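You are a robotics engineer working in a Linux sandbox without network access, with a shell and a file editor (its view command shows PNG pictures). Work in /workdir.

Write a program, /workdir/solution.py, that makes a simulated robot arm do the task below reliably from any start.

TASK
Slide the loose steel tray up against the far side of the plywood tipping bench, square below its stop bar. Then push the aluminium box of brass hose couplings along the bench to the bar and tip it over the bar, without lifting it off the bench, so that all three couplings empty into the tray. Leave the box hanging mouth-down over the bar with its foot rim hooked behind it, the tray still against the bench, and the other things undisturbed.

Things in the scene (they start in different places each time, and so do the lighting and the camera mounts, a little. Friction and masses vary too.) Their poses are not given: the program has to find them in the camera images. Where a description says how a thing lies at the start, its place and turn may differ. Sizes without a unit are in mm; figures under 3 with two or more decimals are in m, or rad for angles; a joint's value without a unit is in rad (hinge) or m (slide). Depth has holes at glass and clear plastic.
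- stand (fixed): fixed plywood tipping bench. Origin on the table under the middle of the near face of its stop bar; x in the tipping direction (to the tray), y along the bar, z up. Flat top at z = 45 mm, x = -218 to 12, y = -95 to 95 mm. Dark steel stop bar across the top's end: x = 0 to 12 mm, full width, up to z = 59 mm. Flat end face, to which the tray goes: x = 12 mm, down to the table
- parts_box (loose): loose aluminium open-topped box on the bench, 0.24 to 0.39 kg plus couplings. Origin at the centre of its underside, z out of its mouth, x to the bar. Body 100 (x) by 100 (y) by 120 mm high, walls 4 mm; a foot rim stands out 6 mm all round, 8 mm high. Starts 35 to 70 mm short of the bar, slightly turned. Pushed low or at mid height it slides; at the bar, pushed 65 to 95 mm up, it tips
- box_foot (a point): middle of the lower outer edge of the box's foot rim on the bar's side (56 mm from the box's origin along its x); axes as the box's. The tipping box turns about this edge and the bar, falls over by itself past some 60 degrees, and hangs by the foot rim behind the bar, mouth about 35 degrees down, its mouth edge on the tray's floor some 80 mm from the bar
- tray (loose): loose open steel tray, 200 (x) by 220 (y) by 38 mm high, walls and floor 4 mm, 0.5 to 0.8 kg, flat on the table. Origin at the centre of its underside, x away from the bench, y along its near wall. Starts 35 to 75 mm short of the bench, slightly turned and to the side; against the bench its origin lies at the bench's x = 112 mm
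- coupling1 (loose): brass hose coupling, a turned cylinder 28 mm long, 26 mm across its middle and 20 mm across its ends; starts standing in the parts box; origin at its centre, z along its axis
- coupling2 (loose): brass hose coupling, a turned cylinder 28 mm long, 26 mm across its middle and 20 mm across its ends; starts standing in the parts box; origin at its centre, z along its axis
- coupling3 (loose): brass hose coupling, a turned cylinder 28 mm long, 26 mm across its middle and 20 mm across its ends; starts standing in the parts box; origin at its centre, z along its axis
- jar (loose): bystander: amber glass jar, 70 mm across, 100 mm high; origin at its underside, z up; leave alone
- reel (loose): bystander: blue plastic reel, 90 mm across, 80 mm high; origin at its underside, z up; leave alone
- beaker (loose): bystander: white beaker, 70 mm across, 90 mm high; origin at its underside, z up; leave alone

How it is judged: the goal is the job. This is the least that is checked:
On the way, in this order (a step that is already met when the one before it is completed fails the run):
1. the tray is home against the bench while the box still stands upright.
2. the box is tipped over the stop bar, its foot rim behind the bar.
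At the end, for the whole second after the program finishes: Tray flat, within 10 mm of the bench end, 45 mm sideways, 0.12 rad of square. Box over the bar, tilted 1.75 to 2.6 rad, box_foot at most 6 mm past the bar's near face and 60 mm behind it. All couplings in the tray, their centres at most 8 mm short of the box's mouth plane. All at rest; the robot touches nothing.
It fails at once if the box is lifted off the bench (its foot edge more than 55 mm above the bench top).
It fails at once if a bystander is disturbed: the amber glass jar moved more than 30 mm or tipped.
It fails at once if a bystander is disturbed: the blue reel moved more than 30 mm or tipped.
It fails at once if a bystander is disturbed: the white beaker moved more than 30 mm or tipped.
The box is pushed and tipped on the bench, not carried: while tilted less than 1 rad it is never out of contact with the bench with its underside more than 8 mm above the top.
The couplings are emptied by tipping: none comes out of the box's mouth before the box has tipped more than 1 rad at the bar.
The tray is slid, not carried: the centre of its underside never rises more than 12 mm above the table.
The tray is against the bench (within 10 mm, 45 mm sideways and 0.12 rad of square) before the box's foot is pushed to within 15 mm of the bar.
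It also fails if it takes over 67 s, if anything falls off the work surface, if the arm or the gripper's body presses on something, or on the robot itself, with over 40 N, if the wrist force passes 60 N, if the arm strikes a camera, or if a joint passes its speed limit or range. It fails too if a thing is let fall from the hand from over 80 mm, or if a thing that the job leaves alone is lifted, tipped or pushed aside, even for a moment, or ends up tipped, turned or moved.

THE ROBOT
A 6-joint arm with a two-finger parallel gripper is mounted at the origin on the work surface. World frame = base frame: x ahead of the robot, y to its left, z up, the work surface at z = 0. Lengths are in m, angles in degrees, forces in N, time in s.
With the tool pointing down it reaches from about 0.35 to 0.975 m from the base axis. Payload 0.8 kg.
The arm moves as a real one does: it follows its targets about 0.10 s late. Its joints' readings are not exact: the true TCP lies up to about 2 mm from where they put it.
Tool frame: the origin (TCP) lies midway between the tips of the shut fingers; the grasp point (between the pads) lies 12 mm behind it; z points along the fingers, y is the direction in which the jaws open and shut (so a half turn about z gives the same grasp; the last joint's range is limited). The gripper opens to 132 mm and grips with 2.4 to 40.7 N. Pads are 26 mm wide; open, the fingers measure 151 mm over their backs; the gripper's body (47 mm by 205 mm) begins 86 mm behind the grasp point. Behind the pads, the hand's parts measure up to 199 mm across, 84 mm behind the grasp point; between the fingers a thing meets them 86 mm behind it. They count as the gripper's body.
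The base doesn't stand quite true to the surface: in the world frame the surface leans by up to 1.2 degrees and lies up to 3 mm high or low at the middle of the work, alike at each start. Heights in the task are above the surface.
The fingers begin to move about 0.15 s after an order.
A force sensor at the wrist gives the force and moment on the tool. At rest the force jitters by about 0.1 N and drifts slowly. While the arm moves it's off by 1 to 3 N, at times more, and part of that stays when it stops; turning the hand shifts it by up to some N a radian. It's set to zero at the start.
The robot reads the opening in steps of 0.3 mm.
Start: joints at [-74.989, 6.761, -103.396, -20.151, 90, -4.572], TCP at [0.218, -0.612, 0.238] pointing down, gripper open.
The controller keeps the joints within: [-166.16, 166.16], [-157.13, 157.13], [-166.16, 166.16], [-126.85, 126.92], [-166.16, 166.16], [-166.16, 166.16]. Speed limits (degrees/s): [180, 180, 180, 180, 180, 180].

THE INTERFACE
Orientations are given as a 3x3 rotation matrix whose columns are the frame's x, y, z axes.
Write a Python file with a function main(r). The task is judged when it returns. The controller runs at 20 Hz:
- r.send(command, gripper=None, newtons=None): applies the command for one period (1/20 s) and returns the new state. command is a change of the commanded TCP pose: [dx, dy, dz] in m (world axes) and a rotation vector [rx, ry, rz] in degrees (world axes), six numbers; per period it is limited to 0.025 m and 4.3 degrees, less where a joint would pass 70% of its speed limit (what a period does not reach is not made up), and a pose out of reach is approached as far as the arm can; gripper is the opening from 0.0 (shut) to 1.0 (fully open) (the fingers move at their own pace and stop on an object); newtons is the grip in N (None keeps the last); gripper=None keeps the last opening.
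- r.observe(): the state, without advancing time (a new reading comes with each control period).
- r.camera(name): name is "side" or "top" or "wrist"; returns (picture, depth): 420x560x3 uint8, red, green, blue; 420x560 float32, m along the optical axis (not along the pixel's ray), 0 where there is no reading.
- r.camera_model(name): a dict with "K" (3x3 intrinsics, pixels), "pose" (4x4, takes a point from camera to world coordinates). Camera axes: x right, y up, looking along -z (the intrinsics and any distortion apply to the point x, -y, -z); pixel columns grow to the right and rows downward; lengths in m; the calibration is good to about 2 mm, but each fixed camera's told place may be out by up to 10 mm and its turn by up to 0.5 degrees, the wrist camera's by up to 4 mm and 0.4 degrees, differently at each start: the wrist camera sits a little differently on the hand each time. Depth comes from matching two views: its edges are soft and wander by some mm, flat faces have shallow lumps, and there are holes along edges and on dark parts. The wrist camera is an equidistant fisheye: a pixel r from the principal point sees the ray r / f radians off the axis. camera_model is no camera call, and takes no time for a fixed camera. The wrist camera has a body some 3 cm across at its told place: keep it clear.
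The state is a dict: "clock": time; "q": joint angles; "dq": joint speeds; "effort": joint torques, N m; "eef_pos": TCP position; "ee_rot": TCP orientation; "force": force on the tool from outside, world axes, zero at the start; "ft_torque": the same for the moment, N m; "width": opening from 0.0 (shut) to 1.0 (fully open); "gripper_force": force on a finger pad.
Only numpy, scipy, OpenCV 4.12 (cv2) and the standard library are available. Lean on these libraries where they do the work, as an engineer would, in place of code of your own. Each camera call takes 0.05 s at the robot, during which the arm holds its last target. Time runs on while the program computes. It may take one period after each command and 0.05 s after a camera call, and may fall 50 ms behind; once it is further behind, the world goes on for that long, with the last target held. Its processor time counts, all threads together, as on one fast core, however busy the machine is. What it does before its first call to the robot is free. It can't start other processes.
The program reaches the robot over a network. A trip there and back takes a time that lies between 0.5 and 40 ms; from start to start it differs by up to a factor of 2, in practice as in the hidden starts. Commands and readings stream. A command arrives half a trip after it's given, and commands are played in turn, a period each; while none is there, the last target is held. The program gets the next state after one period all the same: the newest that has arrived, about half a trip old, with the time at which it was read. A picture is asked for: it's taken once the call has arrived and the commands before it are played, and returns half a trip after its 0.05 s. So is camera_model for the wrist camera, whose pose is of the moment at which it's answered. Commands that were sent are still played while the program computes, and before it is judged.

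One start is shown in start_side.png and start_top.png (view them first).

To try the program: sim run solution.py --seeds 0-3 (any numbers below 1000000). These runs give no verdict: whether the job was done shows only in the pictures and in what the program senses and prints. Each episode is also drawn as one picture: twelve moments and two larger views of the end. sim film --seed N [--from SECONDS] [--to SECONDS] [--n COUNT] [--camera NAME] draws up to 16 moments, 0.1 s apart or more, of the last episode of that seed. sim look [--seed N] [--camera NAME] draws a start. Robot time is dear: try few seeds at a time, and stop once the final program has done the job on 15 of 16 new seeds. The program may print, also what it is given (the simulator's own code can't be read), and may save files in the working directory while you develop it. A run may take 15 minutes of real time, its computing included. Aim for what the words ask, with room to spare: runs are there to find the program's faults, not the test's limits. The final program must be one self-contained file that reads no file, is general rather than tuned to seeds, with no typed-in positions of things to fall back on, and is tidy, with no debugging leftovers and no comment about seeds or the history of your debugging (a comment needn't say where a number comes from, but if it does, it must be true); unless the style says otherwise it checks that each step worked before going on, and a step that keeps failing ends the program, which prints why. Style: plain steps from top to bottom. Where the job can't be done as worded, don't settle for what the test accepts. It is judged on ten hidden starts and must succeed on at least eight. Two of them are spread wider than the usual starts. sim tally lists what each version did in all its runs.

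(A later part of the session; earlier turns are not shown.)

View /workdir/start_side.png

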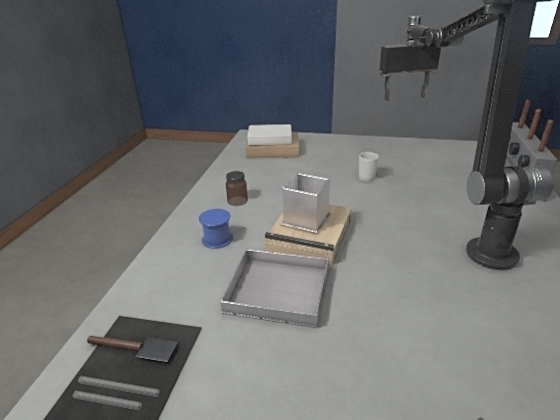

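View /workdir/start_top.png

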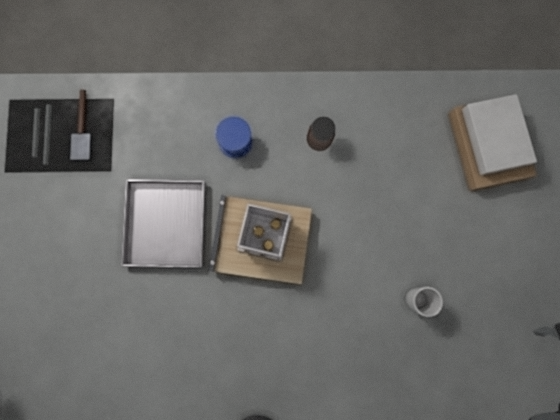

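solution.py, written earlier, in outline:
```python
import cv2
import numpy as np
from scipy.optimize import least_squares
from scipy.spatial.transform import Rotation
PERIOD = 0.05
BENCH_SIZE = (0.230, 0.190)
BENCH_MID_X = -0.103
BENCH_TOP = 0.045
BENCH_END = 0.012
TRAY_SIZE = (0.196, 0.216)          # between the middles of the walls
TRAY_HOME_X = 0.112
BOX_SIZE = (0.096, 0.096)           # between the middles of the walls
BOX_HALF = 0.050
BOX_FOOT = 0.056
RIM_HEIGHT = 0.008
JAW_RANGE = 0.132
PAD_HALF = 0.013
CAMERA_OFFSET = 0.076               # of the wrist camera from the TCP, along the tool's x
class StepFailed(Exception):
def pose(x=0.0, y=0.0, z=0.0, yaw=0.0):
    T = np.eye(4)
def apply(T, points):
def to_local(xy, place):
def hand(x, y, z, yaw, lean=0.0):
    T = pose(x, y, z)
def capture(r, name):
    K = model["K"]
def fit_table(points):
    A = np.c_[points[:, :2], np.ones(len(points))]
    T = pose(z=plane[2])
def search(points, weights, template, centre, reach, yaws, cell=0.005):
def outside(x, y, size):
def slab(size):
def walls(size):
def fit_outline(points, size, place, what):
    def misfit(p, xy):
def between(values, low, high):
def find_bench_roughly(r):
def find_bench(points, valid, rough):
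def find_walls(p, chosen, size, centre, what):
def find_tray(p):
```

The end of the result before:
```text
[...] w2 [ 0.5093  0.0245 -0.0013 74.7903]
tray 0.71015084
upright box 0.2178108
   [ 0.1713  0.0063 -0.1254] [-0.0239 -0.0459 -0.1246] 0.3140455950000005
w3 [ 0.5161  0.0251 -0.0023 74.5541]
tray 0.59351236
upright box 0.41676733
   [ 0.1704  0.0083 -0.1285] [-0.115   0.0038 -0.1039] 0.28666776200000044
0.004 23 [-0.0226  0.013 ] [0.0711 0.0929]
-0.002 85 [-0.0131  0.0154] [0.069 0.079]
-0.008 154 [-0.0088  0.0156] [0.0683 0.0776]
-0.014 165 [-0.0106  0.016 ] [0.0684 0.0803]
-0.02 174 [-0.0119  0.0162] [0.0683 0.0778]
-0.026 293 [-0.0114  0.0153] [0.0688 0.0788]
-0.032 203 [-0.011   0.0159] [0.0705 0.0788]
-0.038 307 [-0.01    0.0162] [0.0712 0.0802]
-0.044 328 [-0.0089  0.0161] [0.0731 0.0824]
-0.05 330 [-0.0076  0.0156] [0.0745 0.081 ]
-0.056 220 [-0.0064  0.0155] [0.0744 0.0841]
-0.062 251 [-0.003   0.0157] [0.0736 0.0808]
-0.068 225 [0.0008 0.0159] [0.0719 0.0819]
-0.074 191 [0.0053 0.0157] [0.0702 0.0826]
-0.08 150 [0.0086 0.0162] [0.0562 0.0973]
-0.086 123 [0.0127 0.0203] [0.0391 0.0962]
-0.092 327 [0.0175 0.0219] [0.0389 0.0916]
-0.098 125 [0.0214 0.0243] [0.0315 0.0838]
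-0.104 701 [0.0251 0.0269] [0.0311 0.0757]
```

```bash
cd /workdir; sed -i '/^    print(score, options)/d;/^    print(what, score)/d' solution.py; cp solution.py head.txt; cat > tail.txt <<'E'


# ---------------------------------------------------------------- moving

class Arm:
    """Keeps the commanded tool pose and moves it along paths given in a chosen frame."""

    def __init__(self, r):
        self.r = r
        self.frame = np.eye(4)
        self.state = r.observe()
        self.wait(1.0)
        self.target = self.measured()

    def measured(self):
        T = np.eye(4)
        T[:3, :3], T[:3, 3] = self.state["ee_rot"], self.state["eef_pos"]
        return T

    def position(self):
        return apply(np.linalg.inv(self.frame), self.state["eef_pos"])

    def commanded(self):
        return np.linalg.inv(self.frame) @ self.target

    def force(self):
        return self.state["force"] @ self.frame[:3, :3]

    def step(self, T):
        T = self.frame @ T
        turn = Rotation.from_matrix(T[:3, :3] @ self.target[:3, :3].T).as_rotvec(degrees=True)
        self.state = self.r.send(np.r_[T[:3, 3] - self.target[:3, 3], turn])
        self.target = T

    def wait(self, seconds):
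        """Hold still; returns the mean force over the last 0.2 s."""
        forces = []
        for _ in range(round(seconds / PERIOD)):
            self.state = self.r.send(np.zeros(6))
            forces.append(self.force())
        return np.mean(forces[-4:], axis=0)

    def jaws(self, opening, newtons=None):
        self.state = self.r.send(np.zeros(6), gripper=opening / JAW_RANGE, newtons=newtons)

    def move(self, goal, speed=0.25, limit=20.0):
        """Smooth straight move; an unforeseen force above the limit stops it and fails."""
        start = self.commanded()
        shift = goal[:3, 3] - start[:3, 3]
        turn = Rotation.from_matrix(goal[:3, :3] @ start[:3, :3].T).as_rotvec()
        seconds = max(np.linalg.norm(shift) / speed, np.linalg.norm(turn) / 0.8, 0.5)
        rest = self.force()
        for t in np.linspace(0, 1, round(seconds / PERIOD) + 1)[1:]:
            share = t * t * (3 - 2 * t)
            T = pose(*(start[:3, 3] + share * shift))
            T[:3, :3] = Rotation.from_rotvec(share * turn).as_matrix() @ start[:3, :3]
            self.step(T)
            if np.linalg.norm(self.force() - rest) > limit:
                raise StepFailed("the hand ran into something")

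    def shift(self, x=0.0, y=0.0, z=0.0, **how):
        self.move(pose(x, y, z) @ self.commanded(), **how)

    def push(self, distance, speed, rest, newtons):
        """Creep along x until the resistance reaches the given force; returns whether it did."""
        way = np.sign(distance)
        for _ in range(round(abs(distance) / (speed * PERIOD))):
            self.step(pose(x=way * speed * PERIOD) @ self.commanded())
            if -way * (self.force() - rest)[0] > newtons:
                return True
        return False


# ---------------------------------------------------------------- the job

def outward_yaw(arm):
    """Hand yaw with the jaws along the bench and the wrist camera on the side away from the base."""
    return np.sign(arm.frame[:2, 1] @ arm.frame[:2, 3]) * np.pi / 2


def look_from_above(arm):
    yaw = outward_yaw(arm)
    arm.jaws(JAW_RANGE)
    arm.move(hand(0.02, -CAMERA_OFFSET * np.sin(yaw), 0.30, yaw), speed=0.3)
    arm.wait(0.5)
    return capture(arm.r, "wrist")


def slide_tray(arm, tray):
    """Pinch the tray's far wall, line the tray up and slide it until it meets the bench."""
    yaw = outward_yaw(arm)
    grip = hand(TRAY_SIZE[0] / 2, 0.0, 0.014, yaw)
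    at_wall = pose(tray[0], tray[1], yaw=tray[2]) @ grip
    arm.jaws(0.045)
    arm.move(pose(z=0.06) @ at_wall)
    arm.wait(0.2)
    arm.move(at_wall, speed=0.07, limit=12.0)
    rest = arm.wait(0.3)
    arm.jaws(0.0, newtons=25.0)
    arm.wait(1.0)
    print('grip',arm.state['width']*JAW_RANGE,arm.state['gripper_force'])
    arm.move(pose(x=TRAY_HOME_X + 0.010) @ grip, speed=0.035, limit=25.0)
    print(arm.push(-0.025, 0.012, rest, 13.0), arm.position())
    arm.wait(0.3)
    arm.jaws(0.030)
    arm.wait(0.6)
    arm.shift(z=0.10)


PUSH_HEIGHT = 0.040
TIP_HEIGHT = 0.085
LEAN = np.radians(15)
LEAD = PAD_HALF * np.cos(LEAN)


def fingertips(x, y, height):
    """Hand pose that puts the leading corners of the fingertips at x and a height above the bench."""
    return hand(x, y, BENCH_TOP + height, 0.0, LEAN) @ pose(x=-PAD_HALF)


def push_box(arm, box):
    start = box[0] - BOX_HALF - 0.022
    arm.jaws(0.055)
    arm.move(fingertips(start - 0.01, box[1], 0.17))
    arm.move(fingertips(start, box[1], PUSH_HEIGHT), speed=0.13, limit=12.0)
    rest = arm.wait(0.4)
    at_bar = -BOX_FOOT - BOX_HALF
    arm.move(fingertips(at_bar - 0.010, box[1], PUSH_HEIGHT), speed=0.035)
    hit = arm.push(0.022, 0.010, rest, 7.0)
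    arm.wait(0.3)
    back = arm.position()[0] + LEAD
    print(hit, back)
    arm.shift(x=-0.012)
    return back


def tip_box(arm, back, y):
    arm.move(fingertips(back - 0.008, y, TIP_HEIGHT), speed=0.08)
    rest = arm.wait(0.3)
    arm.move(fingertips(back, y, TIP_HEIGHT))
    depth = BOX_FOOT + BOX_HALF
    for tilt in np.radians(np.arange(0, 72, 0.8)):
        c, s = np.cos(tilt), np.sin(tilt)
        arm.step(fingertips(back + depth * (1 - c) + (TIP_HEIGHT - RIM_HEIGHT) * s, y, depth * s + TIP_HEIGHT * c))
    arm.wait(0.5)
    arm.shift(z=0.07)


def main(r):
    arm = Arm(r)
    arm.frame = find_bench_roughly(r)
    _, points, valid = look_from_above(arm)
    arm.frame = find_bench(points, valid, arm.frame)
    p = apply(np.linalg.inv(arm.frame), points[valid])
    tray, box = find_tray(p), find_box(p)
    print(arm.frame[:3,3],tray,box); LOG['frame']=arm.frame
    slide_tray(arm, tray)
    _, points, valid = look_from_above(arm)
    p = apply(np.linalg.inv(arm.frame), points[valid])
    tray, box = find_tray(p), find_box(p)
    print(tray,box)
    back = push_box(arm, box)
    tip_box(arm, back, box[1])
    arm.jaws(JAW_RANGE)
    arm.move(hand(0.22, 0, 0.19, 0.0, -0.4))
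    arm.wait(0.5)
    _, points, valid = capture(r,'wrist')
    p = apply(np.linalg.inv(arm.frame), points[valid])
    print(find_tray(p))
E
cat > wrap.txt <<'E'

import pickle
np.set_printoptions(precision=4,suppress=True)
LOG={'s':[],'cam':[]}
class Proxy:
    def __init__(s,r): s.r=r
    def observe(s): return s.r.observe()
    def send(s,c,**k):
        st=s.r.send(c,**k); LOG['s'].append((np.array(c),st)); return st
    def camera(s,n):
        s.last=s.r.camera(n); return s.last
    def camera_model(s,n):
        m=s.r.camera_model(n); LOG['cam'].append((n,s.last,m)); return m
_main=main
_fb=find_bench
def find_bench(*a):
    LOG['frame']=_fb(*a); return LOG['frame']
def main(r):
    try: _main(Proxy(r))
    finally:
        k=int(abs(LOG['cam'][0][2]['pose'][0,3])*1e6); print('log',k)
        pickle.dump(LOG,open(f'data/log_{k}.pkl','wb'))
E
cat head.txt tail.txt wrap.txt > dev.py; sim run dev.py --seeds 2
```

```text
seed 2: ran (32.21 s, 0.28 s of it while the program computed)
  peaks (forces smoothed over 0.04 s; joint_speed as a share of its limit): {'wrist_N': 14.01, 'joint_speed': 0.55}
  printed:
    [ 0.5102  0.0224 -0.0017] [ 0.1718  0.007  -0.1351] [-0.1137  0.0061 -0.1241]
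    grip 0.003812180746561886 25.00552922487259
    True [0.2158 0.0073 0.0174]
    [ 0.1267  0.0077 -0.0022] [-0.1126  0.0068 -0.1178]
    False -0.10094020313393968
    [ 0.1283  0.0022 -0.001 ]
    log 379146
seed 2 drawn, picture: /workdir/pics/film_9_2.png
1 run
```

View /workdir/pics/film_9_2.png

```bash
cd /workdir; cat > tr.py <<'E'
import pickle,sys,numpy as np,cv2
from scipy.spatial.transform import Rotation as Ro
np.set_printoptions(precision=1,suppress=True,linewidth=200,floatmode='fixed')
L=pickle.load(open(f'data/log_{sys.argv[1]}.pkl','rb'));B=L['frame'];R=B[:3,:3]
a,b,st=float(sys.argv[2]),float(sys.argv[3]),int(sys.argv[4])
C=np.array([s[0][:3] for s in L['s']]).cumsum(0)+L['s'][19][1]['eef_pos']
for i,(c,s) in enumerate(L['s']):
    if a<=s['clock']<=b and i%st==0:
        print('%.2f'%s['clock'],'cmd',(C[i]-B[:3,3])@R*1000,'pos',(s['eef_pos']-B[:3,3])@R*1000,'F',s['force']@R,'z',np.degrees(R.T@s['ee_rot'][:,2])[:2],'w%.1f'%(s['width']*132))
cv2.imwrite('c.png',np.hstack([c[1][0][...,::-1] for c in L['cam'][-3:]]))
E
python3 tr.py 379146 0 1.1 3;python3 tr.py 379146 6 30 3
```

View /workdir/c.png

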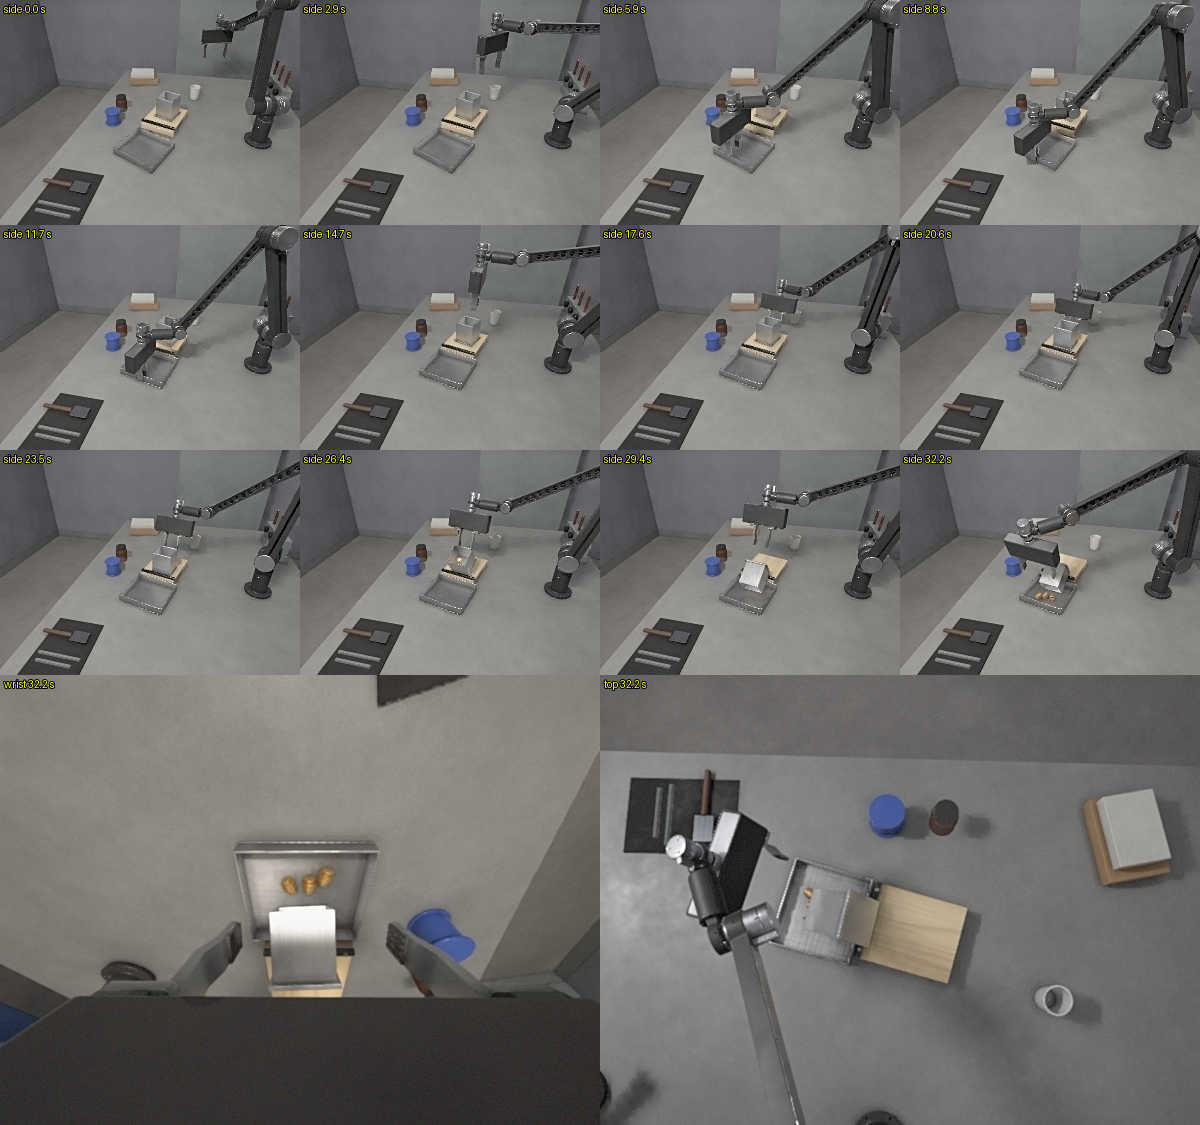

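```text
0.04 cmd [-681.2  117.1  243.0] pos [-680.9  117.1  242.5] F [ 0.1 -0.0 -0.0] z [0.6 0.8] w132.1
0.19 cmd [-681.2  117.1  243.0] pos [-681.2  117.3  242.8] F [-0.2 -0.1 -0.2] z [0.5 0.9] w132.1
0.34 cmd [-681.2  117.1  243.0] pos [-681.2  117.1  242.9] F [-0.3  0.0 -0.2] z [0.6 0.9] w132.1
0.49 cmd [-681.2  117.1  243.0] pos [-681.2  117.1  243.0] F [-0.2 -0.1 -0.0] z [0.6 0.9] w132.1
0.64 cmd [-681.2  117.1  243.0] pos [-681.2  117.1  243.0] F [ 0.1 -0.1 -0.0] z [0.6 0.9] w132.1
0.79 cmd [-681.2  117.1  243.0] pos [-681.1  117.0  243.0] F [-0.1 -0.2  0.1] z [0.6 0.8] w132.1
0.94 cmd [-681.2  117.1  243.0] pos [-681.1  117.0  243.0] F [-0.0 -0.1 -0.0] z [0.6 0.8] w132.1
6.00 cmd [268.9  -6.2  74.0] pos [265.8  -2.6  76.4] F [0.7 0.6 0.0] z [-0.3 -0.7] w44.9
6.15 cmd [268.9  -6.2  69.1] pos [262.6  -5.6  76.3] F [ 0.3  0.3 -0.0] z [-0.5 -0.9] w44.9
6.30 cmd [268.9  -6.2  56.9] pos [263.4  -7.9  71.7] F [-0.1 -0.5  0.1] z [-0.3 -1.1] w44.9
6.45 cmd [268.9  -6.2  41.4] pos [265.2  -9.5  60.3] F [ 0.3 -0.4  1.0] z [-0.1 -1.3] w44.9
6.60 cmd [268.9  -6.2  26.5] pos [263.9  -5.9  41.0] F [-0.6  0.3 -0.4] z [-0.4 -0.9] w44.9
6.75 cmd [268.9  -6.2  16.3] pos [263.7  -4.8  26.3] F [ 0.6 -0.5 -0.0] z [-0.4 -0.8] w44.9
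6.90 cmd [268.9  -6.2  14.0] pos [263.4  -4.0  17.4] F [ 0.1  0.2 -0.2] z [-0.5 -0.7] w44.9
7.05 cmd [268.9  -6.2  14.0] pos [263.8  -4.4  16.9] F [0.1 0.1 0.3] z [-0.4 -0.8] w44.9
7.20 cmd [268.9  -6.2  14.0] pos [263.7  -4.2  16.7] F [0.1 0.2 0.1] z [-0.4 -0.8] w44.9
7.35 cmd [268.9  -6.2  14.0] pos [263.7  -4.2  16.6] F [ 0.3  0.5 -0.1] z [-0.4 -0.8] w43.6
7.50 cmd [268.9  -6.2  14.0] pos [266.7  -3.5  17.3] F [ 2.6 -0.3  0.1] z [ 0.3 -0.5] w17.7
7.65 cmd [268.9  -6.2  14.0] pos [269.6  -0.9  17.6] F [2.2 1.6 0.9] z [ 0.3 -0.5] w3.8
7.80 cmd [268.9  -6.2  14.0] pos [269.3  -1.2  17.6] F [ 2.5 -0.9 -0.0] z [ 0.1 -0.7] w3.8
7.95 cmd [268.9  -6.2  14.0] pos [269.3  -1.2  17.6] F [ 3.5 -0.8 -0.1] z [ 0.2 -0.6] w3.8
8.10 cmd [268.9  -6.2  14.0] pos [269.3  -1.2  17.6] F [ 4.5 -0.3  0.8] z [ 0.4 -0.4] w3.8
8.25 cmd [268.8  -6.2  14.0] pos [269.3  -1.2  17.6] F [5.3 0.1 1.2] z [ 0.6 -0.3] w3.8
8.40 cmd [266.2  -5.9  14.0] pos [269.3  -1.2  17.6] F [ 6.0 -0.1  1.9] z [ 0.7 -0.2] w3.8
8.55 cmd [261.3  -5.2  14.0] pos [269.0  -1.3  17.6] F [ 7.6 -0.5  3.8] z [ 1.1 -0.1] w4.1
8.70 cmd [254.7  -4.4  14.0] pos [264.0  -1.1  17.5] F [ 7.4 -0.3  4.6] z [ 1.2 -0.2] w4.1
8.85 cmd [247.1  -3.4  14.0] pos [257.4  -0.0  17.5] F [7.3 0.5 5.4] z [ 1.3 -0.1] w4.1
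9.00 cmd [239.3  -2.4  14.0] pos [249.9   1.2  17.5] F [7.1 1.1 5.4] z [ 1.3 -0.1] w4.1
9.15 cmd [231.9  -1.5  14.0] pos [242.4   2.3  17.4] F [6.8 0.4 5.1] z [ 1.4 -0.1] w4.1
9.30 cmd [225.8  -0.7  14.0] pos [235.4   3.3  17.4] F [7.1 0.8 5.5] z [ 1.5 -0.1] w4.1
9.45 cmd [221.6  -0.2  14.0] pos [229.9   4.1  17.4] F [7.2 0.9 5.6] z [ 1.5 -0.1] w4.1
9.60 cmd [220.0  -0.0  14.0] pos [226.3   4.6  17.4] F [7.0 0.9 5.4] z [ 1.5 -0.1] w4.1
9.75 cmd [218.2  -0.0  14.0] pos [224.9   4.8  17.4] F [7.4 0.9 5.6] z [ 1.5 -0.0] w4.1
9.90 cmd [216.4  -0.0  14.0] pos [223.4   4.9  17.4] F [7.4 1.0 5.1] z [ 1.6 -0.0] w4.1
10.05 cmd [214.6  -0.0  14.0] pos [221.8   5.0  17.4] F [7.6 0.9 5.5] z [ 1.6 -0.0] w4.1
10.20 cmd [212.8  -0.0  14.0] pos [220.1   5.0  17.4] F [7.4 0.9 5.2] z [ 1.6 -0.0] w4.1
10.35 cmd [211.0  -0.0  14.0] pos [218.3   5.0  17.4] F [7.6 0.9 4.9] z [ 1.6 -0.0] w4.1
10.50 cmd [209.2  -0.0  14.0] pos [216.7   5.0  17.4] F [8.2 0.2 3.9] z [ 1.7 -0.0] w4.1
10.65 cmd [207.4  -0.0  14.0] pos [216.4   5.7  17.4] F [9.2 0.1 3.7] z [1.9 0.1] w4.1
10.80 cmd [205.6  -0.0  14.0] pos [216.0   6.6  17.4] F [9.5 0.4 3.9] z [2.1 0.2] w4.1
10.95 cmd [203.8  -0.0  14.0] pos [215.8   7.2  17.4] F [10.9 -1.0  1.8] z [2.4 0.3] w4.4
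11.10 cmd [202.0  -0.0  14.0] pos [215.8   7.3  17.4] F [13.2 -3.0 -1.1] z [2.7 0.4] w4.4
11.25 cmd [202.0  -0.0  14.0] pos [215.8   7.3  17.7] F [13.9 -3.1 -1.7] z [2.9 0.3] w4.4
11.40 cmd [202.0  -0.0  14.0] pos [215.9   7.3  17.7] F [13.8 -3.4 -1.5] z [2.9 0.3] w4.4
11.55 cmd [202.0  -0.0  14.0] pos [215.8   7.3  17.6] F [13.9 -3.2 -1.4] z [2.9 0.3] w4.4
11.70 cmd [202.0  -0.0  14.0] pos [206.9   6.7  15.2] F [4.5 0.6 3.3] z [1.4 0.2] w21.8
11.85 cmd [202.0  -0.0  14.0] pos [202.8   6.3  13.9] F [ 5.8 -0.0  1.7] z [0.9 0.2] w29.7
12.00 cmd [202.0  -0.0  14.0] pos [202.6   6.4  13.9] F [ 7.1 -0.9  0.0] z [0.9 0.2] w30.0
12.15 cmd [202.0  -0.0  24.4] pos [202.5   6.5  14.1] F [ 9.4 -3.6 -3.6] z [0.9 0.2] w30.0
12.30 cmd [202.0  -0.0  64.0] pos [204.4   9.7  30.7] F [12.0 -5.7 -4.8] z [1.5 0.7] w30.2
12.45 cmd [202.0  -0.0 103.6] pos [200.8   8.0  71.4] F [ 8.2 -3.9 -1.2] z [0.8 0.3] w30.2
12.60 cmd [202.0  -0.0 114.0] pos [191.9   8.6 100.4] F [ 1.8  0.4 -0.5] z [-0.8  0.2] w30.0
12.75 cmd [188.5   5.6 127.8] pos [184.3   6.1 108.4] F [ 2.0  0.2 -0.9] z [-1.1  0.2] w31.6
12.90 cmd [154.8  19.7 162.2] pos [169.4   7.1 136.8] F [2.1 0.3 0.2] z [-0.7 -0.7] w57.2
13.05 cmd [111.0  38.0 207.0] pos [136.0  25.6 174.1] F [ 1.8  0.4 -0.1] z [-0.8 -0.6] w88.0
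13.20 cmd [ 67.2  56.3 251.8] pos [ 88.9  41.6 221.7] F [-0.2 -0.6 -0.4] z [-1.3 -1.1] w118.7
13.35 cmd [ 33.5  70.4 286.2] pos [ 47.2  59.4 265.2] F [ 0.3 -0.2 -0.2] z [-1.2 -1.3] w131.5
13.50 cmd [ 20.0  76.0 300.0] pos [ 14.0  74.9 288.0] F [-0.2  0.3 -0.1] z [-1.6 -0.6] w132.1
13.65 cmd [ 20.0  76.0 300.0] pos [ 10.5  78.9 298.1] F [1.0 0.0 0.7] z [-0.2 -0.4] w132.1
13.80 cmd [ 20.0  76.0 300.0] pos [ 13.4  80.1 298.8] F [ 0.2  0.2 -0.1] z [-0.2 -0.4] w132.1
13.95 cmd [ 20.0  76.0 300.0] pos [ 13.1  78.9 301.4] F [ 0.2  0.2 -0.0] z [-0.7 -0.8] w132.1
14.20 cmd [ 19.6  75.9 299.8] pos [ 15.3  79.1 302.5] F [ 0.2 -0.0 -0.1] z [-0.3 -0.8] w132.1
14.35 cmd [ 13.6  74.1 297.5] pos [ 15.7  78.3 302.9] F [ 0.4  0.4 -0.3] z [-0.1 -0.9] w123.6
14.50 cmd [  1.6  70.4 292.8] pos [  8.9  72.5 305.4] F [0.3 0.1 0.3] z [ 0.4 -1.8] w94.8
14.65 cmd [-15.5  65.2 286.2] pos [ -4.5  68.4 300.0] F [1.0 0.6 0.4] z [ 1.2 -2.4] w64.0
14.80 cmd [-36.4  58.8 278.1] pos [-22.8  62.5 293.3] F [0.4 0.7 0.3] z [ 2.3 -3.1] w55.3
14.95 cmd [-60.0  51.7 268.9] pos [-46.8  55.6 284.7] F [-0.2  0.9  0.3] z [ 3.3 -3.8] w55.0
15.10 cmd [-85.1  44.0 259.1] pos [-71.3  48.3 277.4] F [1.3 1.7 0.6] z [ 5.1 -4.5] w55.0
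15.25 cmd [-110.5   36.3  249.2] pos [-97.3  40.8 267.4] F [ 0.8  1.9 -0.4] z [ 6.9 -4.6] w55.0
15.40 cmd [-135.3   28.7  239.6] pos [-123.1   33.1  257.0] F [0.2 0.4 0.9] z [ 8.7 -4.3] w55.0
15.55 cmd [-158.1   21.8  230.7] pos [-147.3   29.5  240.8] F [ 0.5  1.0 -0.2] z [10.5 -3.1] w55.0
15.70 cmd [-177.8   15.8  223.0] pos [-170.1   22.5  231.8] F [0.6 0.4 1.0] z [12.1 -2.4] w55.0
15.85 cmd [-193.3   11.0  217.0] pos [-190.8   17.3  224.1] F [0.6 0.8 0.5] z [13.2 -1.6] w55.0
16.00 cmd [-203.5    7.9  213.1] pos [-208.6   13.5  218.5] F [-1.3  0.9 -0.1] z [13.9 -0.9] w55.0
16.15 cmd [-207.1    6.8  211.6] pos [-216.6   10.8  215.2] F [-0.5  0.7 -0.3] z [14.5 -0.4] w55.0
16.30 cmd [-206.5    6.8  203.7] pos [-216.4    9.3  214.0] F [0.5 0.6 0.5] z [15.1 -0.4] w55.0
16.45 cmd [-205.0    6.8  183.6] pos [-216.1    3.7  209.5] F [-0.1  0.2  1.4] z [15.1 -1.2] w55.0
16.60 cmd [-202.9    6.8  156.4] pos [-213.9    6.0  183.9] F [-0.3  0.8  0.2] z [15.2 -0.7] w55.0
16.75 cmd [-200.7    6.8  127.4] pos [-211.9    5.1  156.5] F [-0.4  1.1  0.8] z [15.2 -0.8] w55.0
16.90 cmd [-198.7    6.8  101.9] pos [-209.7    5.2  127.6] F [-0.4  0.9  1.7] z [15.2 -0.7] w55.0
17.05 cmd [-197.4    6.8   85.3] pos [-207.8    5.4  103.5] F [0.5 0.6 0.1] z [15.2 -0.6] w55.0
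17.20 cmd [-197.1    6.8   81.6] pos [-206.3    5.8   89.5] F [ 0.1  0.9 -0.4] z [15.3 -0.6] w55.0
17.35 cmd [-197.1    6.8   81.6] pos [-204.6    6.8   86.3] F [0.5 0.8 0.2] z [15.4 -0.6] w55.0
17.50 cmd [-197.1    6.8   81.6] pos [-203.4    7.9   85.1] F [ 0.0  0.4 -0.3] z [15.5 -0.5] w55.0
17.65 cmd [-196.6    6.8   81.6] pos [-202.5    8.4   84.6] F [-0.0  0.4  0.2] z [15.6 -0.4] w55.0
17.80 cmd [-194.0    6.8   81.6] pos [-201.4    8.8   84.1] F [-0.2  0.7  0.3] z [15.6 -0.3] w55.0
17.95 cmd [-189.7    6.8   81.6] pos [-198.3    9.1   83.4] F [-0.1  0.8  0.1] z [15.6 -0.3] w55.0
18.10 cmd [-183.8    6.8   81.6] pos [-193.5    9.3   82.5] F [ 0.3  0.7 -0.0] z [15.7 -0.2] w55.0
18.25 cmd [-177.0    6.8   81.6] pos [-187.4    9.6   82.1] F [0.3 0.6 0.3] z [15.7 -0.1] w55.0
18.40 cmd [-169.4    6.8   81.6] pos [-180.4    9.1   83.2] F [-0.1  0.7 -0.1] z [15.7 -0.2] w55.0
18.55 cmd [-161.5    6.8   81.6] pos [-176.7    9.3   83.6] F [-0.9  0.6 -0.8] z [15.1 -0.3] w55.0
18.70 cmd [-153.7    6.8   81.6] pos [-169.1    9.2   83.8] F [-2.4 -0.2 -0.3] z [15.2 -0.3] w55.0
18.85 cmd [-146.3    6.8   81.6] pos [-160.8    9.1   83.8] F [-2.7 -1.0 -1.2] z [15.1 -0.3] w55.0
19.00 cmd [-139.8    6.8   81.6] pos [-153.1    9.4   83.8] F [-3.5  1.4  0.7] z [15.0 -0.3] w55.0
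19.15 cmd [-134.4    6.8   81.6] pos [-144.5    9.4   83.7] F [-2.0  0.5  0.3] z [15.5 -0.3] w55.0
19.30 cmd [-130.6    6.8   81.6] pos [-142.5    9.3   83.8] F [-4.7  2.1  2.4] z [14.8 -0.2] w55.0
19.45 cmd [-128.7    6.8   81.6] pos [-135.6    9.5   83.7] F [-2.1  0.9  0.5] z [15.5 -0.3] w55.0
19.60 cmd [-127.6    6.8   81.6] pos [-135.6    9.4   83.7] F [-3.4  2.2  1.7] z [15.2 -0.3] w55.0
19.75 cmd [-126.1    6.8   81.6] pos [-135.5    9.3   83.7] F [-4.2  2.8  2.4] z [15.0 -0.2] w55.0
19.90 cmd [-124.6    6.8   81.6] pos [-132.3    9.3   83.7] F [-2.5  1.1  0.1] z [15.3 -0.3] w55.0
20.05 cmd [-123.1    6.8   81.6] pos [-131.6    9.3   83.7] F [-3.7  1.6  1.5] z [15.1 -0.3] w55.0
20.20 cmd [-121.6    6.8   81.6] pos [-131.5    9.2   83.7] F [-4.5  2.8  2.7] z [14.9 -0.3] w55.0
20.35 cmd [-120.1    6.8   81.6] pos [-131.5    9.1   83.7] F [-5.6  2.6  2.7] z [14.6 -0.3] w55.0
20.50 cmd [-118.6    6.8   81.6] pos [-125.6    9.4   83.6] F [-2.5  0.9  0.5] z [15.4 -0.3] w55.0
20.65 cmd [-117.1    6.8   81.6] pos [-125.6    9.3   83.7] F [-3.7  2.2  2.1] z [15.1 -0.3] w55.0
20.80 cmd [-115.6    6.8   81.6] pos [-125.6    9.3   83.7] F [-4.7  3.1  3.1] z [14.9 -0.3] w55.0
20.95 cmd [-114.1    6.8   81.6] pos [-121.4    9.4   83.7] F [-2.6  0.4 -0.0] z [15.4 -0.3] w55.0
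21.10 cmd [-112.6    6.8   81.6] pos [-120.3    9.4   83.6] F [-2.9  1.6  1.4] z [15.3 -0.3] w55.0
21.25 cmd [-111.1    6.8   81.6] pos [-120.3    9.4   83.6] F [-4.1  3.0  2.6] z [15.0 -0.3] w55.0
21.40 cmd [-109.6    6.8   81.6] pos [-118.9    9.1   83.8] F [-3.7  0.4 -0.9] z [15.1 -0.3] w55.0
21.55 cmd [-108.1    6.8   81.6] pos [-115.5    9.5   83.7] F [-3.0  1.3  0.9] z [15.3 -0.3] w55.0
21.70 cmd [-106.6    6.8   81.6] pos [-115.5    9.4   83.7] F [-4.1  2.4  2.4] z [15.1 -0.3] w55.0
21.85 cmd [-106.6    6.8   81.6] pos [-114.1    9.2   83.8] F [-3.8  0.1 -0.8] z [15.2 -0.3] w55.0
22.00 cmd [-106.6    6.8   81.6] pos [-113.5    9.2   83.8] F [-3.2  0.3 -0.4] z [15.2 -0.3] w55.0
22.15 cmd [-109.1    6.8   81.6] pos [-113.5    9.2   83.8] F [-3.2  0.3 -0.4] z [15.2 -0.3] w55.0
22.30 cmd [-114.3    6.8   81.6] pos [-113.6    9.3   83.9] F [-1.6 -0.1 -1.2] z [15.6 -0.3] w55.0
22.45 cmd [-118.2    6.8   81.6] pos [-114.7    9.4   84.2] F [-0.1  0.8  0.2] z [16.4 -0.4] w55.0
22.60 cmd [-118.8    6.8   85.6] pos [-120.0   10.5   83.0] F [-0.4  0.6 -0.2] z [16.1 -0.2] w55.0
22.75 cmd [-119.8    6.8  101.1] pos [-122.0   14.8   85.4] F [ 0.1  1.3 -0.8] z [16.0  0.5] w55.0
22.90 cmd [-121.0    6.8  118.4] pos [-123.9   11.7  104.5] F [-0.2  0.7  0.4] z [15.9 -0.0] w55.0
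23.05 cmd [-121.5    6.8  126.6] pos [-125.2   11.4  120.4] F [-0.1  1.3 -0.2] z [15.9 -0.1] w55.0
23.20 cmd [-121.5    6.8  126.6] pos [-126.0   10.0  127.4] F [0.3 0.6 0.4] z [15.8 -0.2] w55.0
23.35 cmd [-121.5    6.8  126.6] pos [-126.4   10.4  127.4] F [0.4 0.8 0.1] z [15.7 -0.2] w55.0
23.50 cmd [-119.8    6.8  126.6] pos [-126.7    9.5  128.2] F [-0.0  0.9  0.4] z [15.7 -0.3] w55.0
23.65 cmd [-116.3    6.8  126.6] pos [-126.1    9.5  128.5] F [0.2 0.6 0.1] z [15.7 -0.3] w55.0
23.80 cmd [-113.7    6.8  126.6] pos [-122.6    8.8  129.3] F [-0.1  0.6  0.6] z [15.6 -0.4] w55.0
23.95 cmd [-112.4    6.8  128.1] pos [-119.5    8.5  129.6] F [0.1 0.7 0.2] z [15.6 -0.4] w55.0
24.10 cmd [-109.0    6.8  132.4] pos [-116.9    8.8  131.7] F [0.0 0.4 0.1] z [15.6 -0.4] w55.0
24.25 cmd [-105.5    6.8  136.6] pos [-113.9    9.4  135.4] F [-0.3  0.5 -0.3] z [15.5 -0.3] w55.0
24.40 cmd [-101.7    6.8  140.6] pos [-113.9    9.8  138.7] F [-1.5  0.4 -1.3] z [15.0 -0.2] w55.0
24.55 cmd [-97.9   6.8 144.4] pos [-110.6    9.7  142.8] F [-2.6  0.9 -0.1] z [14.9 -0.2] w55.0
24.70 cmd [-93.8   6.8 148.0] pos [-106.5    9.5  147.0] F [-4.0  2.5  0.2] z [14.9 -0.3] w55.0
24.85 cmd [-89.6   6.8 151.5] pos [-102.5    9.3  150.8] F [-4.0  2.8  1.3] z [14.8 -0.3] w55.0
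25.00 cmd [-85.3   6.8 154.7] pos [-98.5   9.0 154.5] F [-4.0  3.3  2.1] z [14.7 -0.3] w55.0
25.15 cmd [-80.8   6.8 157.8] pos [-94.1   8.8 158.0] F [-4.5  3.6  2.4] z [14.6 -0.4] w55.0
25.30 cmd [-76.2   6.8 160.6] pos [-89.6   8.6 161.4] F [-4.7  4.2  3.1] z [14.6 -0.4] w55.0
25.45 cmd [-71.4   6.8 163.3] pos [-84.9   8.3 164.7] F [-5.2  4.6  3.8] z [14.7 -0.5] w55.0
25.60 cmd [-66.6   6.8 165.7] pos [-79.8   7.9 167.9] F [-5.4  4.9  5.2] z [14.7 -0.5] w55.0
25.75 cmd [-61.6   6.8 167.9] pos [-74.3   7.5 171.0] F [-5.2  5.0  6.1] z [14.9 -0.6] w55.0
25.90 cmd [-56.6   6.8 169.9] pos [-68.2   7.1 174.0] F [-5.0  5.1  6.2] z [15.1 -0.7] w55.0
26.05 cmd [-51.5   6.8 171.7] pos [-61.6   6.7 176.8] F [-4.2  5.3  6.6] z [15.4 -0.8] w55.0
26.20 cmd [-46.2   6.8 173.2] pos [-54.9   6.5 179.2] F [-3.8  5.0  6.2] z [15.7 -0.8] w55.0
26.35 cmd [-41.0   6.8 174.5] pos [-48.2   6.5 181.1] F [-3.1  4.4  6.3] z [16.0 -0.8] w55.0
26.50 cmd [-35.6   6.8 175.6] pos [-40.9   6.8 182.5] F [-0.7  2.8  4.4] z [16.4 -0.8] w55.0
26.65 cmd [-30.3   6.8 176.4] pos [-36.4   7.2 182.9] F [-1.3  0.4  2.9] z [16.2 -0.8] w55.0
26.80 cmd [-24.8   6.8 177.0] pos [-31.9   7.4 183.6] F [-1.2  0.5  4.3] z [16.1 -0.8] w55.0
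26.95 cmd [-19.4   6.8 177.4] pos [-26.5   7.1 184.0] F [-1.5  1.3  5.7] z [16.2 -0.8] w55.0
27.10 cmd [-13.9   6.8 177.5] pos [-20.7   7.1 184.4] F [-1.0  1.3  5.9] z [16.3 -0.8] w55.0
27.25 cmd [ -8.4   6.8 177.4] pos [-12.8   7.5 184.7] F [-0.5  0.0  4.1] z [16.8 -0.7] w55.0
27.40 cmd [ -2.9   6.8 177.0] pos [ -7.5   7.4 184.5] F [-0.6  0.9  6.1] z [16.8 -0.7] w55.0
27.55 cmd [  2.5   6.8 176.5] pos [ -1.1   7.5 184.3] F [-0.3  0.7  5.8] z [16.9 -0.7] w55.0
27.70 cmd [  8.0   6.8 175.6] pos [  5.0   7.5 183.8] F [0.3 0.3 5.7] z [17.0 -0.7] w55.0
27.85 cmd [ 13.4   6.8 174.6] pos [ 11.3   7.7 183.1] F [0.1 0.2 5.2] z [17.1 -0.6] w55.0
28.00 cmd [ 18.8   6.8 173.3] pos [ 18.2   8.5 181.6] F [ 0.9 -0.5  5.0] z [17.0 -0.5] w55.0
28.15 cmd [ 24.2   6.8 171.8] pos [ 23.0  10.6 177.4] F [1.8 0.6 3.7] z [16.6 -0.1] w55.0
28.30 cmd [ 29.5   6.8 170.0] pos [ 25.6  10.0 175.3] F [1.2 2.2 4.2] z [16.3 -0.2] w55.0
28.45 cmd [ 31.2   6.8 169.4] pos [ 27.1   9.1 172.9] F [1.8 0.7 2.7] z [15.8 -0.3] w55.0
28.60 cmd [ 31.2   6.8 169.4] pos [ 27.0   8.9 172.5] F [1.0 2.1 4.0] z [15.8 -0.3] w55.0
28.75 cmd [ 31.2   6.8 169.4] pos [ 24.6   8.4 171.9] F [0.7 1.1 2.7] z [15.2 -0.4] w55.0
28.90 cmd [ 31.2   6.8 171.3] pos [ 17.6   8.6 168.4] F [ 1.6  1.5 -0.3] z [14.2 -0.3] w55.0
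29.05 cmd [ 31.2   6.8 194.0] pos [ 18.4  10.5 171.5] F [-1.1 -0.8  0.7] z [14.1  0.0] w55.0
29.20 cmd [ 31.2   6.8 224.3] pos [ 18.9  14.5 190.8] F [-0.8  0.9  0.1] z [14.1  0.7] w55.0
29.35 cmd [ 31.2   6.8 239.4] pos [ 18.0  11.1 221.9] F [0.0 0.5 1.0] z [14.2  0.2] w55.0
29.50 cmd [ 38.5   6.6 237.5] pos [ 19.7  10.3 233.9] F [0.0 0.5 0.6] z [14.6  0.0] w55.0
29.65 cmd [ 70.6   5.4 229.1] pos [ 34.0   9.5 234.7] F [0.1 0.7 1.3] z [12.2 -0.1] w72.4
29.80 cmd [117.3   3.7 216.9] pos [ 70.0   7.7 226.3] F [-0.8  1.2 -0.2] z [ 5.1 -0.1] w102.7
29.95 cmd [166.1   2.0 204.1] pos [119.4   5.3 215.2] F [-1.7  1.4  0.3] z [-4.0 -0.1] w128.8
```

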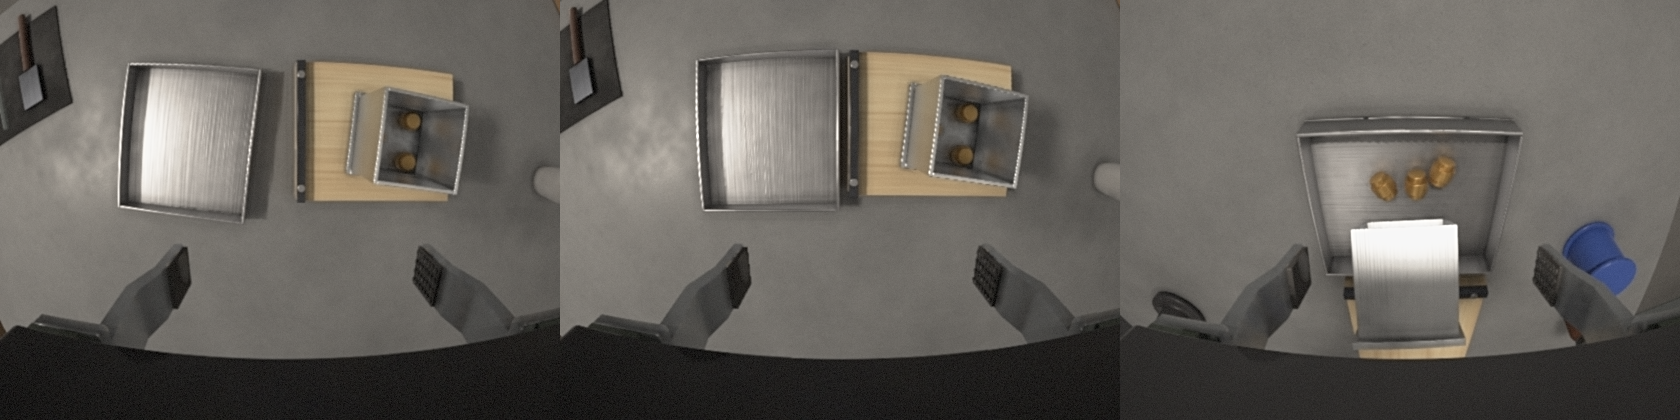

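```bash
cd /workdir; cat > prof.py <<'E'
import pickle,sys,numpy as np,cv2
from solution import *
L=pickle.load(open(f'data/log_{sys.argv[1]}.pkl','rb'));B=L['frame']
class F:
    def __init__(s,c): s.c=c
    def camera(s,n): return s.c[1]
    def camera_model(s,n): return s.c[2]
rows=[]
for c in L['cam'][1:]:
    _,P,v=capture(F(c),'wrist');p=apply(np.linalg.inv(B),P[v])
    im=np.full((500,1700,3),255,'u1');S=2800
    px=lambda x,z:(int((x+.26)*S),int(470-z*S))
    for x in (-.218,0,.012,.212): cv2.line(im,px(x,0),px(x,.16),(0,200,0))
    for z in (0,.038,.045,.059): cv2.line(im,px(-.26,z),px(.34,z),(0,200,0))
    for q in p[(abs(p[:,1])<.085)&(p[:,2]<.17)]: cv2.circle(im,px(q[0],q[2]),0,(0,0,255) if abs(q[1])>.06 else (255,0,0))
    rows.append(im)
cv2.imwrite('a.png',np.vstack(rows))
E
python3 prof.py 379146; sim film --seed 2 --from 25.5 --to 30 --n 16 --camera wrist
```

View /workdir/a.png

```text
picture: /workdir/pics/part_0_2.png
```

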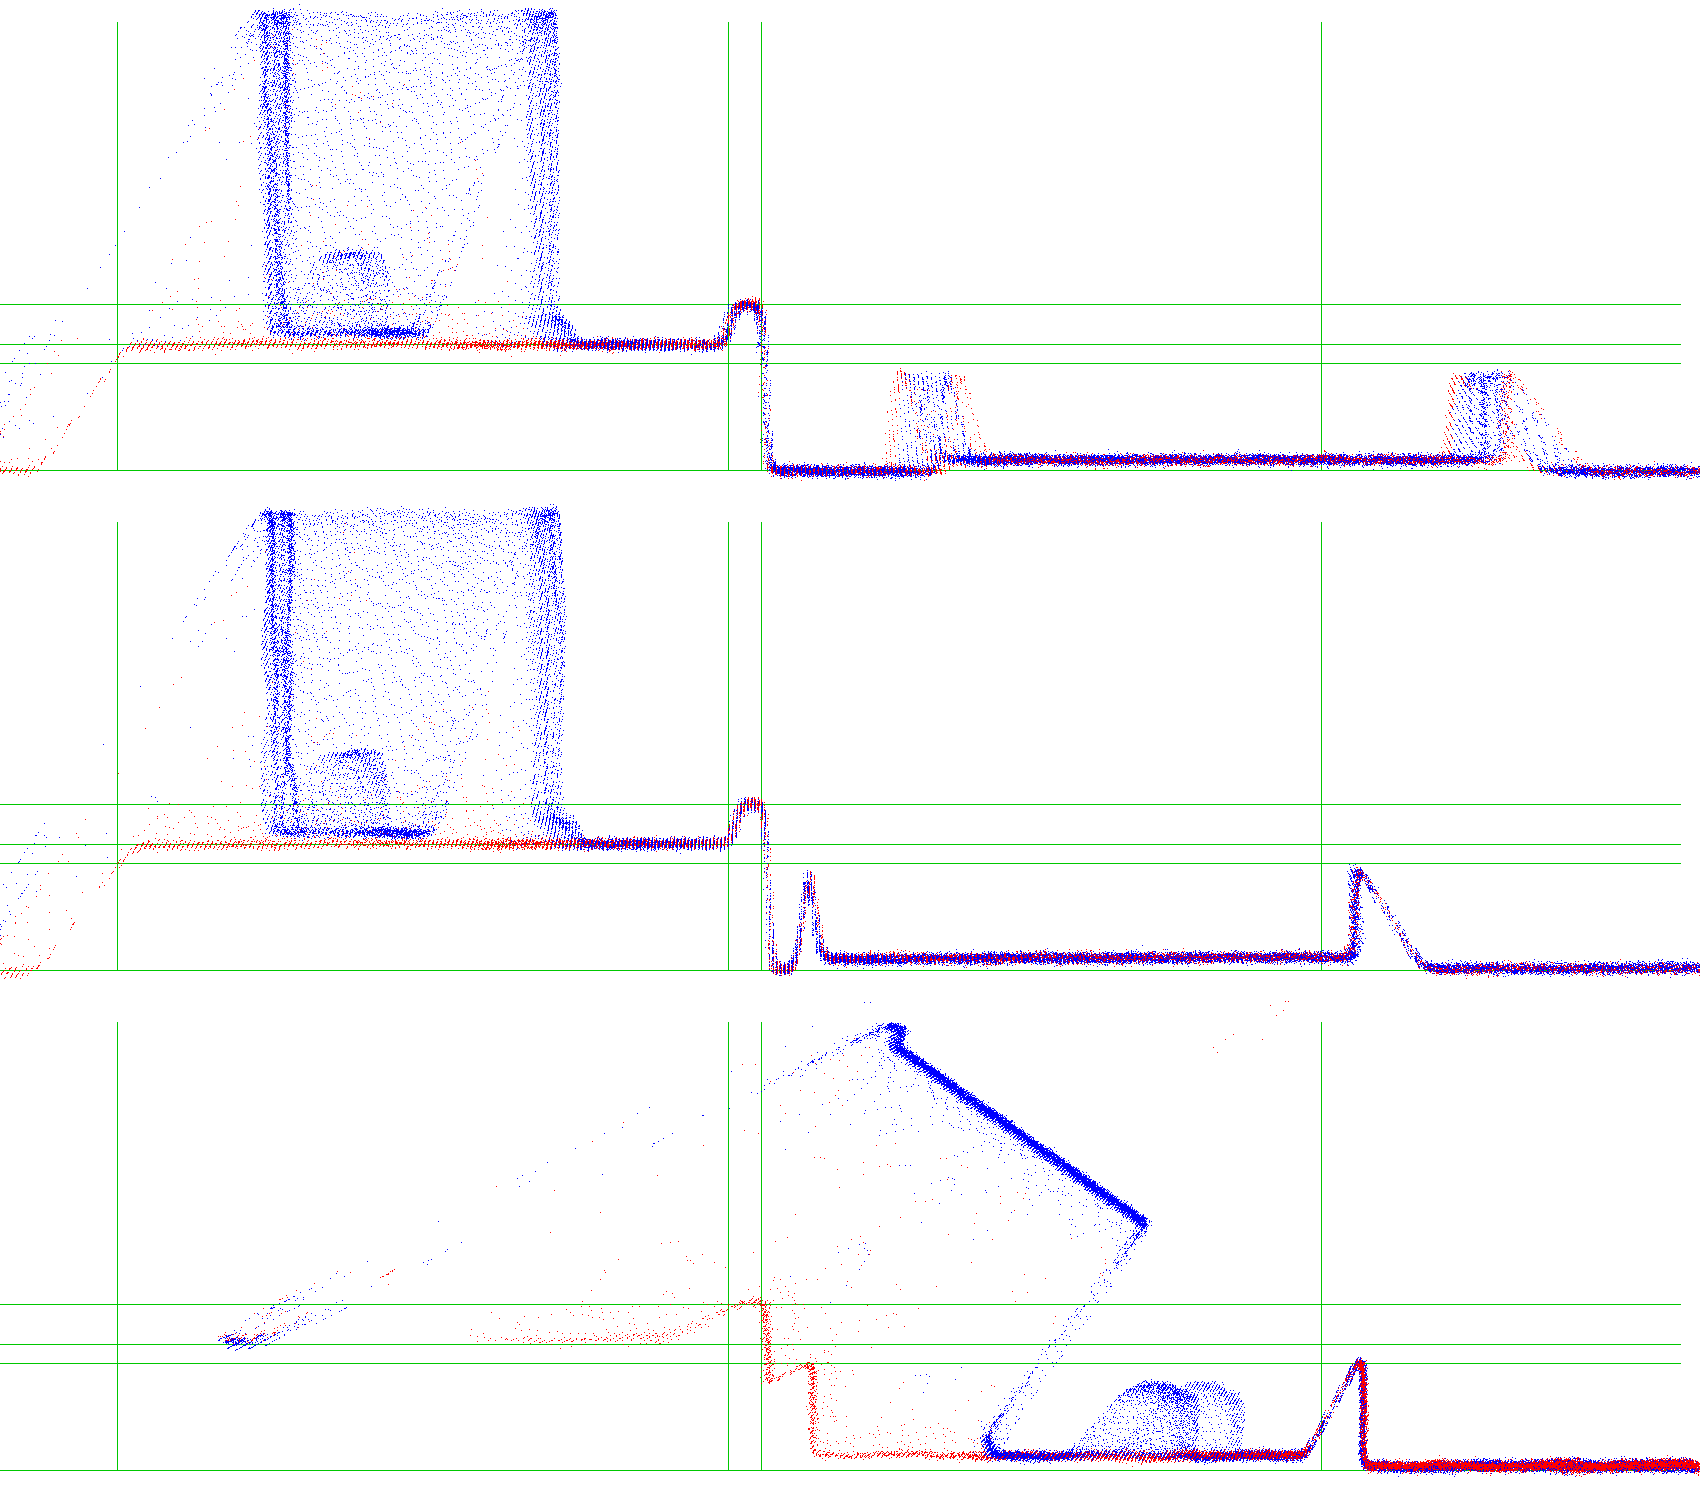

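View /workdir/pics/part_0_2.png

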